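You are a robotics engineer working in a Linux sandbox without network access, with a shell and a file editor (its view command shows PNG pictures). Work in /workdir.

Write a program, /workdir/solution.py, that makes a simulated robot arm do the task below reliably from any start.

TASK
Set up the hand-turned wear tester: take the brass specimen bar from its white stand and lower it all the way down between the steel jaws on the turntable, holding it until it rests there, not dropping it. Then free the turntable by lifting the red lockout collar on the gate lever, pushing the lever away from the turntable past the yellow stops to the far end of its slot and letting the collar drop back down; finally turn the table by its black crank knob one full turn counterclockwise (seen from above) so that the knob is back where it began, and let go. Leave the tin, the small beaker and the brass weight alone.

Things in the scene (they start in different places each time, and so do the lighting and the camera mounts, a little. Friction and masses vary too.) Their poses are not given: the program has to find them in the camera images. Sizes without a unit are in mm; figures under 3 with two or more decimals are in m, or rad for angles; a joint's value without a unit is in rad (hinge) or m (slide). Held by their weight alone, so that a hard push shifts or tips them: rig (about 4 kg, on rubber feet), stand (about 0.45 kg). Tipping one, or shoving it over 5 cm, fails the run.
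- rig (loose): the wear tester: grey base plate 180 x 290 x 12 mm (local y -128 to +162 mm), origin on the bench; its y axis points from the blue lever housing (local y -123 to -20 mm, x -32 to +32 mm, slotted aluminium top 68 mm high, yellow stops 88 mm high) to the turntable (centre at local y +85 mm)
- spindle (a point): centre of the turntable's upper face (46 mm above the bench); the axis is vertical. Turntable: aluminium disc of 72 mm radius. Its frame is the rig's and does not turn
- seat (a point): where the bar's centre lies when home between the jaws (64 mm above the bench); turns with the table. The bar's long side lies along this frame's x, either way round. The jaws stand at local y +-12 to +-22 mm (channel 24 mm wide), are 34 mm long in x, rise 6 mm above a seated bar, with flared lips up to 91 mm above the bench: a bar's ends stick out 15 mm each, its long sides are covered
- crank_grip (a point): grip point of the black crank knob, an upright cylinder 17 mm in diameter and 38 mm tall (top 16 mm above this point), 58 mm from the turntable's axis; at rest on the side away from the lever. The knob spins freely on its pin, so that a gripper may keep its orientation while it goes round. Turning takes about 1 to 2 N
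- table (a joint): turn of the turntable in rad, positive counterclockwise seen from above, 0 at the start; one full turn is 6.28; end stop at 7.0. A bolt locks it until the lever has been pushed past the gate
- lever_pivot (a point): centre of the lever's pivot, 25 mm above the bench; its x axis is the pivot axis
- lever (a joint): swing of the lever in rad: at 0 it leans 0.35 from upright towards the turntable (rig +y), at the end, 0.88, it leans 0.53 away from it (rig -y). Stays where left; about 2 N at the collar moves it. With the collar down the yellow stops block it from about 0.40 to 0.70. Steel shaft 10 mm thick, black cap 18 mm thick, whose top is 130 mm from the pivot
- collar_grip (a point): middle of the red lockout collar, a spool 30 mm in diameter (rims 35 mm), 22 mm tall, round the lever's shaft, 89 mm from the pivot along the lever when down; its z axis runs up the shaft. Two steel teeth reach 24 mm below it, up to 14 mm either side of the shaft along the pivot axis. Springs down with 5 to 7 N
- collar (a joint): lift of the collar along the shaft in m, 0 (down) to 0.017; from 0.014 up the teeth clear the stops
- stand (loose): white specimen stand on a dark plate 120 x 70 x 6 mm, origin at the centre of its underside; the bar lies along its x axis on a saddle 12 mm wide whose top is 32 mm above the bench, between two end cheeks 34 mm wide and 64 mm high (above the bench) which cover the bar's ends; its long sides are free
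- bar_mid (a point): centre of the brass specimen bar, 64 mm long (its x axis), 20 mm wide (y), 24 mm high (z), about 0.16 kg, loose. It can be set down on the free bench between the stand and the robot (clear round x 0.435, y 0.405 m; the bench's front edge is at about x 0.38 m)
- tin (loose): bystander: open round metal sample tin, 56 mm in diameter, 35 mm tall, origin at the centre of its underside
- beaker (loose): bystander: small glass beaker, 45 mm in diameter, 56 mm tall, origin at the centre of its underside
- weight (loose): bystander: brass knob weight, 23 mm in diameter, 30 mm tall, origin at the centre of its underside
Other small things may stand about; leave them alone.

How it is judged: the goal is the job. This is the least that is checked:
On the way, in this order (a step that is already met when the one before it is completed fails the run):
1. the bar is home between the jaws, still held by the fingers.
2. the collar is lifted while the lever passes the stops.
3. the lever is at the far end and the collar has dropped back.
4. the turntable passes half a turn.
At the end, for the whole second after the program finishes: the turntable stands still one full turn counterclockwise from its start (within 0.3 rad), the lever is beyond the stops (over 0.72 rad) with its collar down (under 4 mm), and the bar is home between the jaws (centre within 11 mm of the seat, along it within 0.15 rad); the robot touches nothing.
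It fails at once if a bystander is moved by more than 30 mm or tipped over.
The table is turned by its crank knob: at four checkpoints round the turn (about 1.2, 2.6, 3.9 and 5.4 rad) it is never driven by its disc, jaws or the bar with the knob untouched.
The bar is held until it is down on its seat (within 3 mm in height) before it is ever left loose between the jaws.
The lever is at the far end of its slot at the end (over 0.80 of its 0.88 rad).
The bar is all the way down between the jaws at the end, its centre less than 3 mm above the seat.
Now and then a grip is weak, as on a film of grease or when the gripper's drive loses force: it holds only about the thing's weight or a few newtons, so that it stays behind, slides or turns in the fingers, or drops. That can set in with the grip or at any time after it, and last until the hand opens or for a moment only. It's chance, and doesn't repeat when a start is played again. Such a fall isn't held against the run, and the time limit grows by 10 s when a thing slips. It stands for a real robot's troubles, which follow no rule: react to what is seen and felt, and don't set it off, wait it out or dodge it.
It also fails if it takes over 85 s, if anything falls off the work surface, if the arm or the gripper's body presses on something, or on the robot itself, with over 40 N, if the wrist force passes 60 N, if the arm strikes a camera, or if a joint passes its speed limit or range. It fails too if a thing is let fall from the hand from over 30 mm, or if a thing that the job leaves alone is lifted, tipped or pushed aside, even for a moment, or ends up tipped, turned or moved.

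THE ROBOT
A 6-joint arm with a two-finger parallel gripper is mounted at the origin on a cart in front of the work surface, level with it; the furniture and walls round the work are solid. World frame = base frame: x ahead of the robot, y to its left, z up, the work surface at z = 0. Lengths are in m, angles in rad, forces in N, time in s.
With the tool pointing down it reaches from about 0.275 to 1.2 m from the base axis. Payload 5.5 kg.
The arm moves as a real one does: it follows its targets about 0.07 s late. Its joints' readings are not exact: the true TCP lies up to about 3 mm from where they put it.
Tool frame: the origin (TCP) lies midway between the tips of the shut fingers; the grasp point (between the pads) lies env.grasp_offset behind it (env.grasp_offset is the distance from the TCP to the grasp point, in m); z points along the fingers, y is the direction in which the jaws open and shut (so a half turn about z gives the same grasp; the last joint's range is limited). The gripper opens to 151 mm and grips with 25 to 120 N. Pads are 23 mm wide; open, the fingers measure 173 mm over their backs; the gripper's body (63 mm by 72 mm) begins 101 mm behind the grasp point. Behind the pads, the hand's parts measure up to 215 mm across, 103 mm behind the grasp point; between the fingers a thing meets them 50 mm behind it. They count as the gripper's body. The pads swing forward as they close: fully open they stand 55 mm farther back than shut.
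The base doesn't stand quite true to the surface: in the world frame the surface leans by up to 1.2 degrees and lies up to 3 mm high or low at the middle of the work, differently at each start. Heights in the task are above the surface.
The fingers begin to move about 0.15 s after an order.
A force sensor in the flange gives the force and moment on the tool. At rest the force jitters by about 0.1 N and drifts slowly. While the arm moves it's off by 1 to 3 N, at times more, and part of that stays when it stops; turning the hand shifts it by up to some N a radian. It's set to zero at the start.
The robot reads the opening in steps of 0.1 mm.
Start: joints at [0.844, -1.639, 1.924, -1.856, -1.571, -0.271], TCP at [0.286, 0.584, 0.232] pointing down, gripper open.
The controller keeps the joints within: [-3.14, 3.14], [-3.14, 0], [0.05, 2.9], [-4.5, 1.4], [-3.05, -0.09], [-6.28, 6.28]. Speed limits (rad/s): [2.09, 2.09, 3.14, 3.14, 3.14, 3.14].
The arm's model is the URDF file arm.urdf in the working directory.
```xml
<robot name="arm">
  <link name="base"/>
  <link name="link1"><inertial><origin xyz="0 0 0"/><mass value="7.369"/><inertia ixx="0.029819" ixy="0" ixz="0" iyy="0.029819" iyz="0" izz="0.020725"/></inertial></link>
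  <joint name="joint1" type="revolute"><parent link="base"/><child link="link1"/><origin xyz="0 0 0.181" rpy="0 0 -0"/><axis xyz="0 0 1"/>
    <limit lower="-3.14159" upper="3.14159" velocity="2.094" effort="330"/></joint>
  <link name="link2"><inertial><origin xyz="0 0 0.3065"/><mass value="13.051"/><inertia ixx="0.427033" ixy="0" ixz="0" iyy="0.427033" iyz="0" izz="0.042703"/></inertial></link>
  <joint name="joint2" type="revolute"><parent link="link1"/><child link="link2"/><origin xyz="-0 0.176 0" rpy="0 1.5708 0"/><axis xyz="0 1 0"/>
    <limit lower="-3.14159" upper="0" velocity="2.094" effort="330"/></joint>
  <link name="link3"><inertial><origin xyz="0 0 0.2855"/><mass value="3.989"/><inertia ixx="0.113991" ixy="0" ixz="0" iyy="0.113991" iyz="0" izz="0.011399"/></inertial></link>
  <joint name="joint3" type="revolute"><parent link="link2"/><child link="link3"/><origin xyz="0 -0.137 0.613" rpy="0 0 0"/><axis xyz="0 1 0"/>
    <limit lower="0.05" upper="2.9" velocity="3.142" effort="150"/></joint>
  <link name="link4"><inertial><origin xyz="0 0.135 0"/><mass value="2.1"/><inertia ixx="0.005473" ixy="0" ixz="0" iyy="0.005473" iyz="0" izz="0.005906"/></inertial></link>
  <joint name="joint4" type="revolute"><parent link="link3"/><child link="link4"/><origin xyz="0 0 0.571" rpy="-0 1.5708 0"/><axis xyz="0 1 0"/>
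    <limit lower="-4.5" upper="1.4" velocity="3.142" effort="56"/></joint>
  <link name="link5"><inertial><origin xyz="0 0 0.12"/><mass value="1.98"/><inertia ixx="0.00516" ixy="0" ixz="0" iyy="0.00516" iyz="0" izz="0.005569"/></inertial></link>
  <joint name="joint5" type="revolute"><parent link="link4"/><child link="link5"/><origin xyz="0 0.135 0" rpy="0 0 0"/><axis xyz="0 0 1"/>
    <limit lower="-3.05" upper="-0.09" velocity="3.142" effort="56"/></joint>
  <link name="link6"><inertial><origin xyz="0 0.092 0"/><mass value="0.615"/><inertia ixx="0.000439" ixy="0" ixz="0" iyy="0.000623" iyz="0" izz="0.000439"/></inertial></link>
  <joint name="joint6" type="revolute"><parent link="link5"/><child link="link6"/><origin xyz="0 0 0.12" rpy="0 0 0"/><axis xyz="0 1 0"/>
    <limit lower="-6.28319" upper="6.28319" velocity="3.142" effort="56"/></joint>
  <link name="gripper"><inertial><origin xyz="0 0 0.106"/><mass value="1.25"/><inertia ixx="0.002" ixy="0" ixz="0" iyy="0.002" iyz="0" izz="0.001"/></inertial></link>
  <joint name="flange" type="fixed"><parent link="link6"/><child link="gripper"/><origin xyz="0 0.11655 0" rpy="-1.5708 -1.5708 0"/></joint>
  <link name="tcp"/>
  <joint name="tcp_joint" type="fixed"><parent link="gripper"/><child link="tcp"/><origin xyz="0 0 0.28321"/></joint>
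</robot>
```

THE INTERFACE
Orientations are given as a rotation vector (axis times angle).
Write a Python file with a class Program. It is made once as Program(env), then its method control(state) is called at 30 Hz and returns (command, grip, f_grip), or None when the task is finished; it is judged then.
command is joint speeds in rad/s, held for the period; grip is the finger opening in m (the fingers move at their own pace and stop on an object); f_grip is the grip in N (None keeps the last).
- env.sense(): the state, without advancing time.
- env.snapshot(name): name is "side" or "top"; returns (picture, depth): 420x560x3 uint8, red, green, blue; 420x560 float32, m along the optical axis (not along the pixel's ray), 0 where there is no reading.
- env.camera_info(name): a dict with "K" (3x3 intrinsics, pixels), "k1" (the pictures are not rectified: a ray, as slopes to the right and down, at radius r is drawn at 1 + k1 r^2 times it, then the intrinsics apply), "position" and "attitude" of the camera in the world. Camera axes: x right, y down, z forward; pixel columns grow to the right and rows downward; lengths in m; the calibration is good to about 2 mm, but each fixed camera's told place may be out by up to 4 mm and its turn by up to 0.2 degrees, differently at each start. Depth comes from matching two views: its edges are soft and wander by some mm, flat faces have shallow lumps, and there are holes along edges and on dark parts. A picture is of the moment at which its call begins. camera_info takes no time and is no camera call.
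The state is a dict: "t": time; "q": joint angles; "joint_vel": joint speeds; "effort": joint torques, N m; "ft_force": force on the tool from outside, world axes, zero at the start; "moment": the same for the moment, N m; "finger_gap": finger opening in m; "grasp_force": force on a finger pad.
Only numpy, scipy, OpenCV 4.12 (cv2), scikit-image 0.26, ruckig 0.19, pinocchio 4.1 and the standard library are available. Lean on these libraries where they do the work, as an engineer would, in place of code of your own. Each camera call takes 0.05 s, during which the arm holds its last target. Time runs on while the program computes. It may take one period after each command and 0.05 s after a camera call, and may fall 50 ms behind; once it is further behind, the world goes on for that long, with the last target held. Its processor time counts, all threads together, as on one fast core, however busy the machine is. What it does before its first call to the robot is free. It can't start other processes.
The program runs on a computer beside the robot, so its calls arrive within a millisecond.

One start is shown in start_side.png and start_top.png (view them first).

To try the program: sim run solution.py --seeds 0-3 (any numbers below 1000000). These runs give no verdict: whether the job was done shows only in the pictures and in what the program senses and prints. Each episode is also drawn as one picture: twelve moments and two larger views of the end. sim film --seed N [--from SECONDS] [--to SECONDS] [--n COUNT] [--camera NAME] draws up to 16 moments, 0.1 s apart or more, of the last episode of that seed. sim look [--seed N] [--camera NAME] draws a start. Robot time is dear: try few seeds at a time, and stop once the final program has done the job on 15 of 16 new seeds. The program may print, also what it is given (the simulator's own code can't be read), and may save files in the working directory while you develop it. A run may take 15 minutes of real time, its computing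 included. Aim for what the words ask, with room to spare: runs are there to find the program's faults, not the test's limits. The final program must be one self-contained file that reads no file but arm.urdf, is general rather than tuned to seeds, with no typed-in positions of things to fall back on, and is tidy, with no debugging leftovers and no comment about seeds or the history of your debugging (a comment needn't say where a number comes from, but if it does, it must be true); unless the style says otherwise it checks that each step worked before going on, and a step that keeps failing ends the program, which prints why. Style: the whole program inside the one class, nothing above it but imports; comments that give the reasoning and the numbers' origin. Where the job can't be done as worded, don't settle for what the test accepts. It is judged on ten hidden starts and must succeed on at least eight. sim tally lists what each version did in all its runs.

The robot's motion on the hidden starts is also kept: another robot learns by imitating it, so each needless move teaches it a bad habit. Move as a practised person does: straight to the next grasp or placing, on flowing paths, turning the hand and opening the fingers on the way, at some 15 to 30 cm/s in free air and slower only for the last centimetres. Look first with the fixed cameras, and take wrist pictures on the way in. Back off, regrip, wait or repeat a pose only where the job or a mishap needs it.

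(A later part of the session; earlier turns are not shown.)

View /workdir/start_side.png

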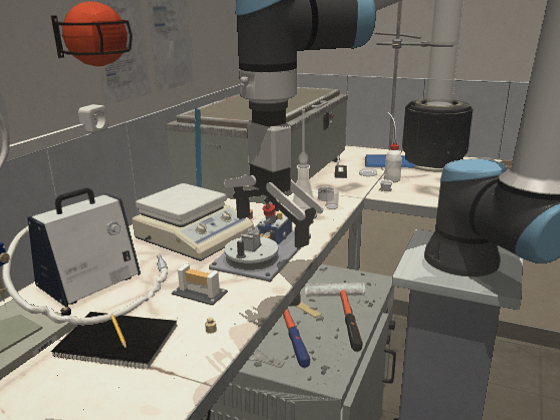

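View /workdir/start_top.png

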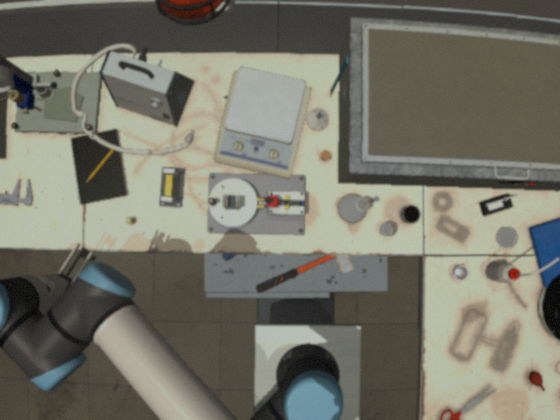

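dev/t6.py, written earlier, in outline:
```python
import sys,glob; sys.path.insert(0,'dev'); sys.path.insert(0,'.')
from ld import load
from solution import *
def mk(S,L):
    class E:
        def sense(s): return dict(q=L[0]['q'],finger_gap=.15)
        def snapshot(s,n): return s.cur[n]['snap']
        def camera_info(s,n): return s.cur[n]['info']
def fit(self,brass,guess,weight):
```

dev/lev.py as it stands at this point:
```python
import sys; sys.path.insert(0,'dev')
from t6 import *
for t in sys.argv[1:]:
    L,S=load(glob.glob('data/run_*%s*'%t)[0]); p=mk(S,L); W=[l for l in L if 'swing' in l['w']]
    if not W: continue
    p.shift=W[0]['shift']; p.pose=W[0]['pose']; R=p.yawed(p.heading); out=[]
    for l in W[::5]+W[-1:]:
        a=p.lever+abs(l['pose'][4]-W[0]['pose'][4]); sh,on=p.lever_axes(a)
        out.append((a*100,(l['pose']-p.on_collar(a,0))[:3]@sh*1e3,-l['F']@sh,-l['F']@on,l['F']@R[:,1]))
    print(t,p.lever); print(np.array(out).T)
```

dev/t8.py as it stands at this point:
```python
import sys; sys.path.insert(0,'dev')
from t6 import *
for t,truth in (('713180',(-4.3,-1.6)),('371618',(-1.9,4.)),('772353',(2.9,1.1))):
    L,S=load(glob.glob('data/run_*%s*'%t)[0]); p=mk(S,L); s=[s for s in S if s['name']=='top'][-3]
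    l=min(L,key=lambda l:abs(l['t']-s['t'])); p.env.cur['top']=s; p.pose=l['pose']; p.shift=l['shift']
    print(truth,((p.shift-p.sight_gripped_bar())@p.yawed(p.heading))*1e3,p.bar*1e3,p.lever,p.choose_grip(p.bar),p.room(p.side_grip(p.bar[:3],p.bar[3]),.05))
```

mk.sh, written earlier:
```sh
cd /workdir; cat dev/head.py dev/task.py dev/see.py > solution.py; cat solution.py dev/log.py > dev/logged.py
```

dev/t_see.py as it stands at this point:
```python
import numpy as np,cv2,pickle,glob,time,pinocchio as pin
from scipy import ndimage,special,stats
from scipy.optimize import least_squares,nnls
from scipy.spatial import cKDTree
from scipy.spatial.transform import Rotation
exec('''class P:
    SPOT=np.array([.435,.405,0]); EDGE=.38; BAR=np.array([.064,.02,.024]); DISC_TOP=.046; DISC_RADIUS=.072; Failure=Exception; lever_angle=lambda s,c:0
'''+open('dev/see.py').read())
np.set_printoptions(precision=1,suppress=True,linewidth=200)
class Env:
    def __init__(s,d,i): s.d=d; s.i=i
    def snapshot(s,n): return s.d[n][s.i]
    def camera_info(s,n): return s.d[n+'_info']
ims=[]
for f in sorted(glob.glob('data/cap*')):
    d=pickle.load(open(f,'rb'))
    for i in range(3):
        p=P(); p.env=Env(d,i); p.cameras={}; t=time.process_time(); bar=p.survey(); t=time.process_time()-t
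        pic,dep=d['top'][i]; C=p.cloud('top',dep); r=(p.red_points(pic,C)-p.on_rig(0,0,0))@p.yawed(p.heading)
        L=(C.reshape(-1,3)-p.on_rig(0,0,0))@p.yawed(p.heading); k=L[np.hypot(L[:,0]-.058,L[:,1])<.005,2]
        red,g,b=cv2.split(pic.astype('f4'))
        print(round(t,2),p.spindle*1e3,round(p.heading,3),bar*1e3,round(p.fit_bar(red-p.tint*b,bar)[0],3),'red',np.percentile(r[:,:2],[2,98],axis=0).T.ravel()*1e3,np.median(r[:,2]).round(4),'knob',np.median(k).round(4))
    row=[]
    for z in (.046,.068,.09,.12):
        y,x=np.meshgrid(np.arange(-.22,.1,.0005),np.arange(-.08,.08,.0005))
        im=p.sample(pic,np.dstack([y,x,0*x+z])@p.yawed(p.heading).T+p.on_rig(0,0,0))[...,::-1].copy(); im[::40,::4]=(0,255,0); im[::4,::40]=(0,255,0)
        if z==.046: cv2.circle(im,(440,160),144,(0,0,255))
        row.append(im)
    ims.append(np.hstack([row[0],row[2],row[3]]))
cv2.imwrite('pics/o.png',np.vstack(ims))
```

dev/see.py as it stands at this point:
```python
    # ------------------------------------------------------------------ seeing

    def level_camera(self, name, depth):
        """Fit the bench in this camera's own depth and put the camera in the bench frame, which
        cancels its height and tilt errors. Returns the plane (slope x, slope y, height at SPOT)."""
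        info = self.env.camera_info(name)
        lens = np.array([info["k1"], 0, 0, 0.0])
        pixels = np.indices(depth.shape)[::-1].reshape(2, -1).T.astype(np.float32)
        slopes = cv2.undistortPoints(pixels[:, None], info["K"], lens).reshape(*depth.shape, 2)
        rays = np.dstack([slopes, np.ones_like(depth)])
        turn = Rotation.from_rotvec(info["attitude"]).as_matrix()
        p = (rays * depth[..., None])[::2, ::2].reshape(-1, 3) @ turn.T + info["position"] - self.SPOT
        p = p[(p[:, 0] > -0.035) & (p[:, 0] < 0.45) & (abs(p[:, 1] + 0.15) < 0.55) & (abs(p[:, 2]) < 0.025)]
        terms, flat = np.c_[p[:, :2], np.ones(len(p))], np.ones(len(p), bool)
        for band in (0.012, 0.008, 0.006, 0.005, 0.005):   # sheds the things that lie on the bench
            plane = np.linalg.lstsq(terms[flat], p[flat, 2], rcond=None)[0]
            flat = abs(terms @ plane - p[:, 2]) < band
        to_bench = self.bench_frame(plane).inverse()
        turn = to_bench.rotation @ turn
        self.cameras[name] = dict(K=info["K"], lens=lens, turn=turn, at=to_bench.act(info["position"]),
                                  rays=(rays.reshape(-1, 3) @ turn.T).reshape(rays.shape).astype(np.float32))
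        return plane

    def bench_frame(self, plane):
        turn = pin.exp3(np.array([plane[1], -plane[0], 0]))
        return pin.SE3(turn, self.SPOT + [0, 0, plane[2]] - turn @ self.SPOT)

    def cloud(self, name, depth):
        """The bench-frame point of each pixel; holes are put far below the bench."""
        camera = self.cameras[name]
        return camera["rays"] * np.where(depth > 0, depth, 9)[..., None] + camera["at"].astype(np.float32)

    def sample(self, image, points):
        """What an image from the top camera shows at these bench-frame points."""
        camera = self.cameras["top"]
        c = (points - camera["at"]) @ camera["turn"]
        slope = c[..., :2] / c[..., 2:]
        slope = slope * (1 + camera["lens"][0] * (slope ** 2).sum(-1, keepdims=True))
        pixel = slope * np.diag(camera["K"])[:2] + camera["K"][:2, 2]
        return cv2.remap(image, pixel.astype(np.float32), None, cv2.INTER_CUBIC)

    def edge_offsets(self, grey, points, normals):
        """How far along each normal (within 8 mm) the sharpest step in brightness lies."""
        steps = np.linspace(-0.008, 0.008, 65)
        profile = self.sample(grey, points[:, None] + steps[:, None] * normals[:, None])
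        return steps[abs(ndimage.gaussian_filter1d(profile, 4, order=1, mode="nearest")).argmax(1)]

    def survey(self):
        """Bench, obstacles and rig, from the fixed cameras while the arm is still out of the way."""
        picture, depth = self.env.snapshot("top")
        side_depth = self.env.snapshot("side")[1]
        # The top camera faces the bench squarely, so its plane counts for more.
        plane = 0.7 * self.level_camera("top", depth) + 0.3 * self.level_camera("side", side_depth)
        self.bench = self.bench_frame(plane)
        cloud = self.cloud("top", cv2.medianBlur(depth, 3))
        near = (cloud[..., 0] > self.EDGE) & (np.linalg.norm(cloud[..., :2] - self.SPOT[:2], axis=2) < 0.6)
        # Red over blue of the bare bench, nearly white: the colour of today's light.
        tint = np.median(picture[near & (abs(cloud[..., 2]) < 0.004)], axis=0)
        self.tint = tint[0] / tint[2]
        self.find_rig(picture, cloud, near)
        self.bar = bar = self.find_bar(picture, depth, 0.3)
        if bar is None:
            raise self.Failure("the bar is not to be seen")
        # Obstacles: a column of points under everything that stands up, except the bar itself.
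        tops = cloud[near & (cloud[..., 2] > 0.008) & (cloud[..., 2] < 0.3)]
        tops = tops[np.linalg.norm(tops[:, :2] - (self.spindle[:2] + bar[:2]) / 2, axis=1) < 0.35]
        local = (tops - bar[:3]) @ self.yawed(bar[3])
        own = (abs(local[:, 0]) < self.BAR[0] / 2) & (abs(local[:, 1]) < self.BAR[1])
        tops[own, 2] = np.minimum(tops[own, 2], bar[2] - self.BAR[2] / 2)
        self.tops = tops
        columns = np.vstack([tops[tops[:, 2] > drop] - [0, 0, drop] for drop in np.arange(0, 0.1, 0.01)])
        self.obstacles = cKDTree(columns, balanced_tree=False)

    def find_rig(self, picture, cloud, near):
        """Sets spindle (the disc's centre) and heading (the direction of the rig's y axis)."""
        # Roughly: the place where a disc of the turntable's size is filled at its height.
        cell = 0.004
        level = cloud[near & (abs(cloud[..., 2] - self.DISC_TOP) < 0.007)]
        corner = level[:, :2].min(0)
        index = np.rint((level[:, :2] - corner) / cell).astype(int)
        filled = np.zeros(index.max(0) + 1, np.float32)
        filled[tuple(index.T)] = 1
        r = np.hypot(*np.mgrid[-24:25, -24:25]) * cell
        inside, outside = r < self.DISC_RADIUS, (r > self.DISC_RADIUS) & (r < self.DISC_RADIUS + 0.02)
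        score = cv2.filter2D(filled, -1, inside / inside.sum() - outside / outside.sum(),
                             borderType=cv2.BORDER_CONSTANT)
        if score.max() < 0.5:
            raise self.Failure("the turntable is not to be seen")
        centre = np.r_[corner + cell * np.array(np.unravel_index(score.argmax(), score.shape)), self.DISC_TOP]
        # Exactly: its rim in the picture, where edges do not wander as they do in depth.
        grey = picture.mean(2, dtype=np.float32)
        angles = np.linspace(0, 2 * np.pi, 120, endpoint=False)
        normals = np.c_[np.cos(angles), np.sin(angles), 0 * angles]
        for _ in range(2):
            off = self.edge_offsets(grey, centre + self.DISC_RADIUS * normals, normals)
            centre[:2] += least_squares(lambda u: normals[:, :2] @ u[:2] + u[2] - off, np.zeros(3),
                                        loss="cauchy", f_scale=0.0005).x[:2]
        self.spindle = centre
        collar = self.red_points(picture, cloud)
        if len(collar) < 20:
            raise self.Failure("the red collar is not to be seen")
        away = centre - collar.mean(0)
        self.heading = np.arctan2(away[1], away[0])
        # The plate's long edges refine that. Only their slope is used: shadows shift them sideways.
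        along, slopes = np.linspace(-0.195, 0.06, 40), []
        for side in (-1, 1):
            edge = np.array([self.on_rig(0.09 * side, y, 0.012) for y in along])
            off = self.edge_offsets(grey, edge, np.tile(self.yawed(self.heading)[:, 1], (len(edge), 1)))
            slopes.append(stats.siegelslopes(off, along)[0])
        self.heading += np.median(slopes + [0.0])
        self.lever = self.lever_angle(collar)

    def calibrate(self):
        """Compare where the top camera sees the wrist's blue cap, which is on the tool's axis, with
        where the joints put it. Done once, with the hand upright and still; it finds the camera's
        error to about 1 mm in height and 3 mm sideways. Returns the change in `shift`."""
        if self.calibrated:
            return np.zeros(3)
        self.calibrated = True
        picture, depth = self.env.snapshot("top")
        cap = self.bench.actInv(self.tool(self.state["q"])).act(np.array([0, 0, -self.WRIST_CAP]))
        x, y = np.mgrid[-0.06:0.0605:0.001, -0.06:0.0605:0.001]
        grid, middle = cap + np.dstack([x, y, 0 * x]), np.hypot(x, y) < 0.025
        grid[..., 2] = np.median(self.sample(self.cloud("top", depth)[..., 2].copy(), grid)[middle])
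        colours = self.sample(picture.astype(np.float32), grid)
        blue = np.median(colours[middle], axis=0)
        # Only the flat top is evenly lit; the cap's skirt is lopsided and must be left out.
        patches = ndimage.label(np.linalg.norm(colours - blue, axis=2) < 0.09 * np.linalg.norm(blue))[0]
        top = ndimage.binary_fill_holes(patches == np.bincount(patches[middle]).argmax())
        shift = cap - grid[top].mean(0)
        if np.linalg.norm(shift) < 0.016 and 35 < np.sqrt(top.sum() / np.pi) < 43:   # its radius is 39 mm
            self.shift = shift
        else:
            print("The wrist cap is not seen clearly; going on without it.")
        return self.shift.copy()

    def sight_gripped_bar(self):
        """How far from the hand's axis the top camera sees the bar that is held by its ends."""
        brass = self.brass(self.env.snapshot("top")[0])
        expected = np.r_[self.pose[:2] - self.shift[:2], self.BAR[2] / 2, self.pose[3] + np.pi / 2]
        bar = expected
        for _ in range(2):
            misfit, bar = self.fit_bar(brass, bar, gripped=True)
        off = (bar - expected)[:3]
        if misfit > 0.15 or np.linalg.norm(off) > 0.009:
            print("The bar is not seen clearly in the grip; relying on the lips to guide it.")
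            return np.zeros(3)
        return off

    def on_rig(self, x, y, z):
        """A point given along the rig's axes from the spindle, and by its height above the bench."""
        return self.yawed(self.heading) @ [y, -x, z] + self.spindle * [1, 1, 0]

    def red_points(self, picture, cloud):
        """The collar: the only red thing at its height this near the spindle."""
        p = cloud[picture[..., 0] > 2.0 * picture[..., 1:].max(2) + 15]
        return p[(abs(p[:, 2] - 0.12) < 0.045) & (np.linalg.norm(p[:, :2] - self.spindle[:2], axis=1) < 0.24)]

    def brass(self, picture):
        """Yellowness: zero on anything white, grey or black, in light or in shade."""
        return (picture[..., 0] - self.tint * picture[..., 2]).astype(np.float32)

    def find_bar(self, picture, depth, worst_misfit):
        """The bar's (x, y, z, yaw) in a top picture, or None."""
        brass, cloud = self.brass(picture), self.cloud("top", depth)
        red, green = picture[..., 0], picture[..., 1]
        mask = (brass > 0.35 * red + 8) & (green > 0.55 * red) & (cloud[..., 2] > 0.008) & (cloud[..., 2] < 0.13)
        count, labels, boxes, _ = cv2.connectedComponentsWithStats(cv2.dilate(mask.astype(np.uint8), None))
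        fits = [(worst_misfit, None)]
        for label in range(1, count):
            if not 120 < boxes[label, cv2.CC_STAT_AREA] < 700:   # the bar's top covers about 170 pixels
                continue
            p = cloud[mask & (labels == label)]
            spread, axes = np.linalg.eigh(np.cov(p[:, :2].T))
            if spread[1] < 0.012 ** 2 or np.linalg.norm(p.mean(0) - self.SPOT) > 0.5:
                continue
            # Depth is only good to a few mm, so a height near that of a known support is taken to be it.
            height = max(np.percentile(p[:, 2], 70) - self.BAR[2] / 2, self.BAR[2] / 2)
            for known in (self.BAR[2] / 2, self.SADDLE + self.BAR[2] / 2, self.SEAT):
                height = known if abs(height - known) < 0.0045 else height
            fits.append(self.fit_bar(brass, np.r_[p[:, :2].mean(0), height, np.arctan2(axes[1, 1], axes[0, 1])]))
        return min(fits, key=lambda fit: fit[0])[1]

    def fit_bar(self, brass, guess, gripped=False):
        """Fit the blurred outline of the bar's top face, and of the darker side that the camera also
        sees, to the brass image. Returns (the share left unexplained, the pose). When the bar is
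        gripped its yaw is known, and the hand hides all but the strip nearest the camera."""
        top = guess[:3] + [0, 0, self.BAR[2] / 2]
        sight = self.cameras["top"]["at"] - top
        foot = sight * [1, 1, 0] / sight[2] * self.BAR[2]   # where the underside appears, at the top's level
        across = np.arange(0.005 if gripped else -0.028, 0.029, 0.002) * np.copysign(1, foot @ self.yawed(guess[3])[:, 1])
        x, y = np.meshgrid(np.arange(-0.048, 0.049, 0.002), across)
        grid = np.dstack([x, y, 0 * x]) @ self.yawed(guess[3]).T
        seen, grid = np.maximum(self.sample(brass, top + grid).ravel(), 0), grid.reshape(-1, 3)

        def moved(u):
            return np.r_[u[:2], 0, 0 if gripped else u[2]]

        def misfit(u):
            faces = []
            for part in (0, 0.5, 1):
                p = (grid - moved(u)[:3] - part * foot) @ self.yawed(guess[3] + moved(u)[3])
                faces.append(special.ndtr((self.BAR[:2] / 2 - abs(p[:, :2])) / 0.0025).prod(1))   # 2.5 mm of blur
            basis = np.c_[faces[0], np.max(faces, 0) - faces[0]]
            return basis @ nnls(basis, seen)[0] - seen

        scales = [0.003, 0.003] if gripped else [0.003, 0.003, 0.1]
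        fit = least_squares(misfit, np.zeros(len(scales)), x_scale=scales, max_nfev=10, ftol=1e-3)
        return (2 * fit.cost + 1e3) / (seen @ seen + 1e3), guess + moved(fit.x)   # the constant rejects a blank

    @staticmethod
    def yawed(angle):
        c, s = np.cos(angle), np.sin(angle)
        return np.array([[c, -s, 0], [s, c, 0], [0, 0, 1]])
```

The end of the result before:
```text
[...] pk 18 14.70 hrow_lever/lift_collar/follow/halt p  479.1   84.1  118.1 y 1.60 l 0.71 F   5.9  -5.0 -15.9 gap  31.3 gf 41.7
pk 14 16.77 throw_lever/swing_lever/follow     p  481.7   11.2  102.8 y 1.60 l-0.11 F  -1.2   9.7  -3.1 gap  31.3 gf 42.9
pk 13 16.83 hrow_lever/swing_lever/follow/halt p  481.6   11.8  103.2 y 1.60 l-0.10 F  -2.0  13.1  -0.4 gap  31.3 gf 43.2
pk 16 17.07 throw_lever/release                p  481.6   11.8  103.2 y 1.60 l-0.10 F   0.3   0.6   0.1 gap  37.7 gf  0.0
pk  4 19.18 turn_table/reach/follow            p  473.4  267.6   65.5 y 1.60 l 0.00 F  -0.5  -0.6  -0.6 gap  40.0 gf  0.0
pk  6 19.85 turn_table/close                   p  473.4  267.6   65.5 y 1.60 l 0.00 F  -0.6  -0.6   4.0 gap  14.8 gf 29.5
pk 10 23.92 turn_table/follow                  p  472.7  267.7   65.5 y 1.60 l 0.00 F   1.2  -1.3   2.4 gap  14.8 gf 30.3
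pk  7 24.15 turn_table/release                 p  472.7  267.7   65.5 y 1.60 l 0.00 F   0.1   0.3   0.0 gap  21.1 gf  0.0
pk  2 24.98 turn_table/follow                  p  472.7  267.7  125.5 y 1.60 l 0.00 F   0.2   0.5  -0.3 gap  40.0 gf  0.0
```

```bash
cd /workdir; cat > dev/t9.py <<'E'
import sys; sys.path.insert(0,'dev')
from t6 import *
OUT=[]
for t in sys.argv[1:]:
    L,S=load(glob.glob('data/run_*%s*'%t)[0]); p=mk(S,L)
    for s in S[2:]:
        l=min(L,key=lambda l:abs(l['t']-s['t']-.0)); l0=[x for x in L if x['t']<s['t']][-1]
        if s['name']!='top' or not(.06<l['gap']<.065): continue
        pic=s['snap'][0]; e=np.r_[l0['pose'][:2]-l0['shift'][:2],.012,l0['pose'][3]+np.pi/2]; g=e
        for _ in range(2): m,g=p.fit_bar(p.brass(pic),g,True)
        print(t,round(m,3),(g-e)[:3]@p.yawed(p.heading)*1e3,e*1e3,p.cameras['top']['at']*1e3)
        x,y=np.mgrid[.06:-.06:-.0004,.04:-.04:-.0004]; G=np.dstack([x,y,0*x])@p.yawed(p.heading-np.pi/2).T+g[:3]+[0,0,.012]
        im=p.sample(pic,G)[...,::-1].copy(); cv2.rectangle(im,(75,70),(125,230),(0,255,0)); OUT+=[im]
OUT+=[0*im]*(-len(OUT)%8)
cv2.imwrite('pics/o2.png',np.vstack([np.hstack(OUT[i:i+8]) for i in range(0,len(OUT),8)]))
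E
python3 dev/t9.py 460349 111458 366514 062481; python3 dev/lev.py 460349 111458 366514 062481
```

View /workdir/pics/o2.png

View /workdir/pics/film_19_4.png

```text
460349 0.025 [ 3.7 -0.2  0. ] [ 425.   405.    12.  2987.4] [ 406.7  113.4 1399.8]
111458 0.006 [ 1.6 -5.5  0. ] [ 434.2  385.1   12.  2973.9] [ 392.9  105.9 1423.5]
366514 0.022 [ 0.3 -4.5  0. ] [ 425.   365.    12.  3172.7] [ 405.    98.5 1422.3]
062481 0.262 [-15.9   0.4   0. ] [ 424.6  385.1   12.  2955.9] [ 403.4  107.6 1399.1]
460349 0.121609986720834
[[12.2 15.9 26.2 35.6 42.7 51.9 62.7 73.5 81.7 84.2 86.  87.9 89.7 88.9]
 [18.2 18.2 18.2 18.1 17.9 17.9 17.8 17.7 17.6 17.5 17.5 17.4 17.4 17.4]
 [13.5  8.3  9.7 14.3 11.5 10.9 12.  12.5 11.3 11.5  9.6 10.   8.4  7.7]
 [ 1.4  2.8  1.7  0.6  0.9  1.5  1.6  1.5  0.5  0.7  1.5  1.5  7.2 10.5]
 [-3.9 -2.1 -0.8 -2.1 -1.6 -0.6 -0.8 -1.  -0.7 -0.2  0.9  0.5  1.3  2.6]]
111458 0.1596563946559803
[[16.  19.7 29.8 38.2 45.5 55.6 66.5 77.  82.9 84.8 86.7 88.5 90.3 89.9]
 [18.4 18.5 18.6 18.5 18.4 18.4 18.3 18.2 18.1 18.  18.  18.  17.9 17.9]
 [14.4  7.8  9.7 13.3 10.9 10.5 12.6 12.1 12.1 12.1 10.3 11.  10.   6.7]
 [ 1.7  3.7  2.2  1.1  2.2  0.9  0.8  1.4 -0.4  1.2  1.3  0.7  4.1 11.9]
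 [-7.3 -4.  -2.9 -5.1 -3.  -2.3 -2.7 -2.7 -3.2 -1.8 -1.4 -1.9 -0.3  1.5]]
366514 0.06911323960880378
[[ 6.9 10.7 21.  31.5 39.3 47.  57.4 68.3 78.5 83.3 85.1 87.  88.8 88.4]
 [18.5 18.5 18.5 18.5 18.4 18.4 18.4 18.4 18.3 18.2 18.1 18.1 18.1 18.1]
 [12.9  8.6  8.4 11.1 11.6  9.1  9.1 10.7 12.1 10.1 10.   9.7  9.1  7.1]
 [-0.2  2.9  0.8  0.   0.6  1.   0.5  0.5 -0.6 -0.6  0.5  0.8  2.4 11.1]
 [-5.5 -3.1 -2.4 -1.9 -3.1 -2.  -2.4 -1.  -0.6 -2.5 -0.9 -1.  -0.4  1.6]]
062481 0.0854490697583648
[[ 8.5 12.3 22.6 32.8 40.3 48.4 59.1 69.9 79.7 83.6 85.4 87.3 89.1 90.9 90.5]
 [18.2 18.3 18.4 18.4 18.4 18.4 18.5 18.6 18.6 18.7 18.7 18.8 18.9 18.9 18.9]
 [11.3  7.5  7.  10.2  9.5  6.3  7.8  7.8  8.4  7.8  7.8  7.8  8.   7.7  7.1]
 [ 1.2  3.   2.3  0.9  0.2  2.2  1.4  1.2 -0.5  0.8  1.1  1.   1.   5.3 12.1]
 [-4.2 -2.5 -1.8 -3.9 -3.2 -2.4 -2.8 -2.9 -3.1 -2.9 -3.  -2.8 -3.1 -2.5 -0.6]]
```

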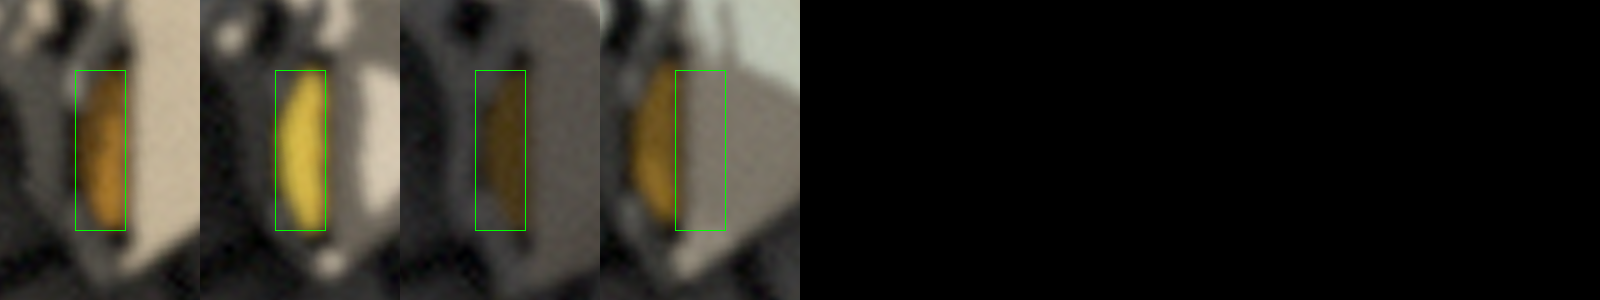

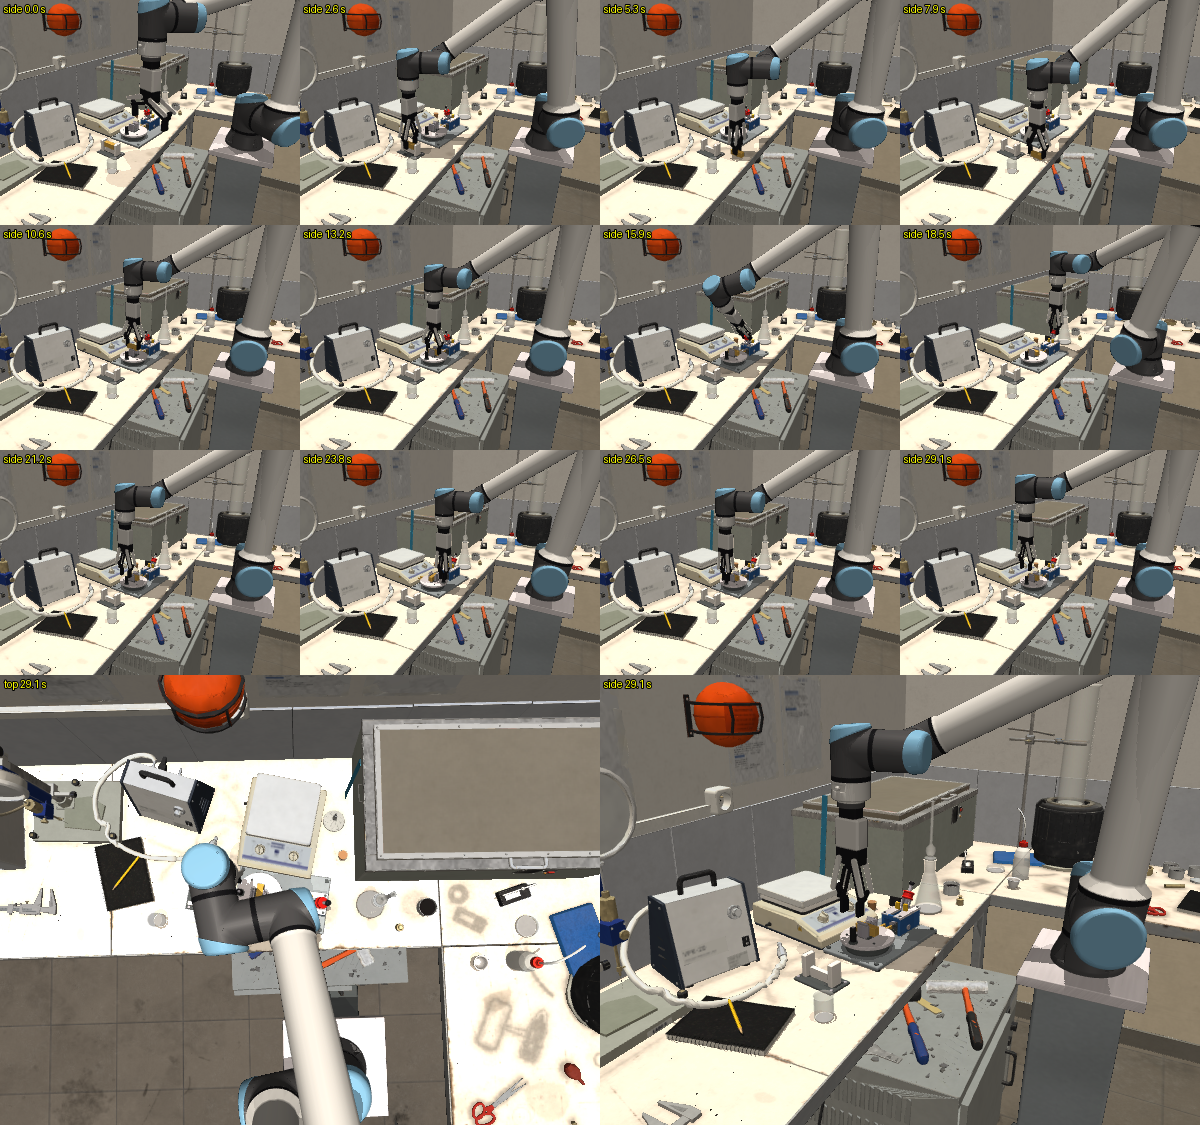

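```bash
cd /workdir; cat > dev/ed.py <<'E'
def sub(t,a,b):
    assert t.count(a)==1,(t.count(a),a); return t.replace(a,b)
def cut(t,a,b,new):
    i=t.index(a); j=t.index(b,i); return t[:i]+new+t[j:]
E
python3 - <<'E'
exec(open('dev/ed.py').read())
s=open('dev/see.py').read()
s=cut(s,"        # Red over blue of the bare","        self.find_rig","")
s=cut(s,"    def brass(","    def find_bar","")
s=cut(s,"        brass, cloud = self.brass","        count, labels",'''        picture, cloud = picture.astype(np.float32), self.cloud("top", depth)
        red, green, blue = cv2.split(picture)
        mask = (red > 1.8 * blue + 10) & (green > 0.55 * red) & (cloud[..., 2] > 0.008) & (cloud[..., 2] < 0.13)
''')
s=sub(s,"self.fit_bar(brass, np.r_[p","self.fit_bar(picture, np.r_[p")
s=cut(s,"        brass = self.brass(","        off = (bar",'''        picture = self.env.snapshot("top")[0].astype(np.float32)
        expected = np.r_[self.pose[:2] - self.shift[:2], self.BAR[2] / 2, self.pose[3] + np.pi / 2]
        bar = expected
        for hidden in (-0.004, 0.004, 0.005):   # the hand's edge, from the bar's middle; narrowed as the fit settles
            misfit, bar = self.fit_bar(picture, bar, hidden)
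''')
s=sub(s,"np.linalg.norm(off) > 0.009","np.linalg.norm(off) > 0.011")
s=cut(s,"    def fit_bar","        def moved",'''    def fit_bar(self, picture, guess, hidden=None):
        """Fit the blurred outline of the bar's top face, and of the darker side that the camera also
        sees, to the picture. Returns (the share left unexplained, the pose). When the bar is gripped
        its yaw is known, and only the strip more than `hidden` towards the camera is used."""
        gripped, top = hidden is not None, guess[:3] + [0, 0, self.BAR[2] / 2]
        sight = self.cameras["top"]["at"] - top
        foot = sight * [1, 1, 0] / sight[2] * self.BAR[2]   # where the underside appears, at the top's level
        towards = np.copysign(1, foot @ self.yawed(guess[3])[:, 1])
        x, y = np.meshgrid(np.arange(-0.048, 0.049, 0.002), towards * np.arange(hidden or -0.028, 0.031, 0.002))
        grid = np.dstack([x, y, 0 * x]) @ self.yawed(guess[3]).T
        red, _, blue = self.sample(picture, top + grid).reshape(-1, 3).T
        # Yellowness, balanced on the surroundings so that anything white, grey or black gives zero.
        tint = np.median(red / (abs(blue) + 1))
        seen, grid = np.maximum(red - min(tint, 1.5) * blue, 0), grid.reshape(-1, 3)

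''')
s=sub(s,'''        scales = [0.003, 0.003] if gripped else [0.003, 0.003, 0.1]
        fit = least_squares(misfit, np.zeros(len(scales)), x_scale=scales, max_nfev=10, ftol=1e-3)
''','''        limits = np.array([0.006, 0.006] if gripped else [0.008, 0.008, 0.3])
        fit = least_squares(misfit, 0.01 * limits, bounds=(-limits, limits), x_scale=limits, max_nfev=15, ftol=1e-3)
''')
open('dev/see.py','w').write(s)
t=open('dev/t9.py').read()
t=t.replace("for _ in range(2): m,g=p.fit_bar(p.brass(pic),g,True)","for hd in (-.004,.004,.005): m,g=p.fit_bar(pic.astype('f4'),g,hd)").replace("L,S=load(glob.glob('data/run_*%s*'%t)[0]); p=mk(S,L)","L,S=load(glob.glob('data/run_*%s*'%t)[0]); p=mk(S,L); print(t,'start',p.bar*1e3,round(p.fit_bar(S[0]['snap'][0].astype('f4'),p.bar)[0],3))")
t=t.replace("        x,y=np.mgrid","        print('     from offsets:',[((lambda g0:[g0:=p.fit_bar(pic.astype('f4'),g0,hd)[1] for hd in (-.004,.004,.005)] [-1])(g+[a,b,0,0])-g)[:2]*1e3 for a,b in ((0,.007),(.006,-.007),(-.007,.005))]) if 0 else None\n        for a,b in ((0,.007),(.006,-.007),(-.007,.005)):\n            g0=g+[a,b,0,0]\n            for hd in (-.004,.004,.005): g0=p.fit_bar(pic.astype('f4'),g0,hd)[1]\n            print('   ',(g0-g)[:2]*1e3,end='')\n        print()\n        x,y=np.mgrid")
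import re
t=re.sub(r"        print\('     from offsets.*\n","",t)
open('dev/t9.py','w').write(t)
E
sh dev/mk.sh; python3 dev/t9.py 460349 111458 366514 062481; python3 dev/t8.py
```

```text
460349 start [  555.6   427.5    44.  -2908.6] 0.013
460349 0.025 [ 3.8 -0.2  0. ] [ 425.   405.    12.  2987.4] [ 406.7  113.4 1399.8]
    [0.1 5.7]    [-0.  0.]    [0.1 5.7]
111458 start [ 560.4  422.8   44.  2857.9] 0.008
111458 0.006 [ 1.7 -5.4  0. ] [ 434.2  385.1   12.  2973.9] [ 392.9  105.9 1423.5]
    [0.7 4.4]    [0. 0.]    [0.7 4.3]
366514 start [ 534.2  408.9   44.  2934.7] 0.006
366514 0.022 [ 0.3 -4.5  0. ] [ 425.   365.    12.  3172.7] [ 405.    98.5 1422.3]
    [0.6 4.5]    [-0.   0.1]    [0.6 4.4]
062481 start [ 554.9  412.1   44.  2939.6] 0.004
062481 0.014 [ 3.1 -2.4  0. ] [ 424.6  385.1   12.  2955.9] [ 403.4  107.6 1399.1]
    [0.3 4.8]    [ 0. -0.]    [0.3 4.8]
(-4.3, -1.6) [-4.7 -2.9  3.1] [  555.6   427.5    44.  -2908.6] 0.121609986720834 (array([ 0.6,  0.4,  0. ,  0.2, -0. ]), np.float64(0.022), 0.05) 0.015161835693705617
(-1.9, 4.0) [-1.7  6.   1.6] [ 560.4  422.8   44.  2857.9] 0.1596563946559803 (array([0.6, 0.4, 0. , 2.9, 0. ]), np.float64(0.022), 0.05) 0.014945398067172894
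(2.9, 1.1) [3.7 2.9 2.3] [ 534.2  408.9   44.  2934.7] 0.06911323960880378 (array([0.5, 0.4, 0. , 2.9, 0. ]), np.float64(0.022), 0.05) 0.01539331166857598
```

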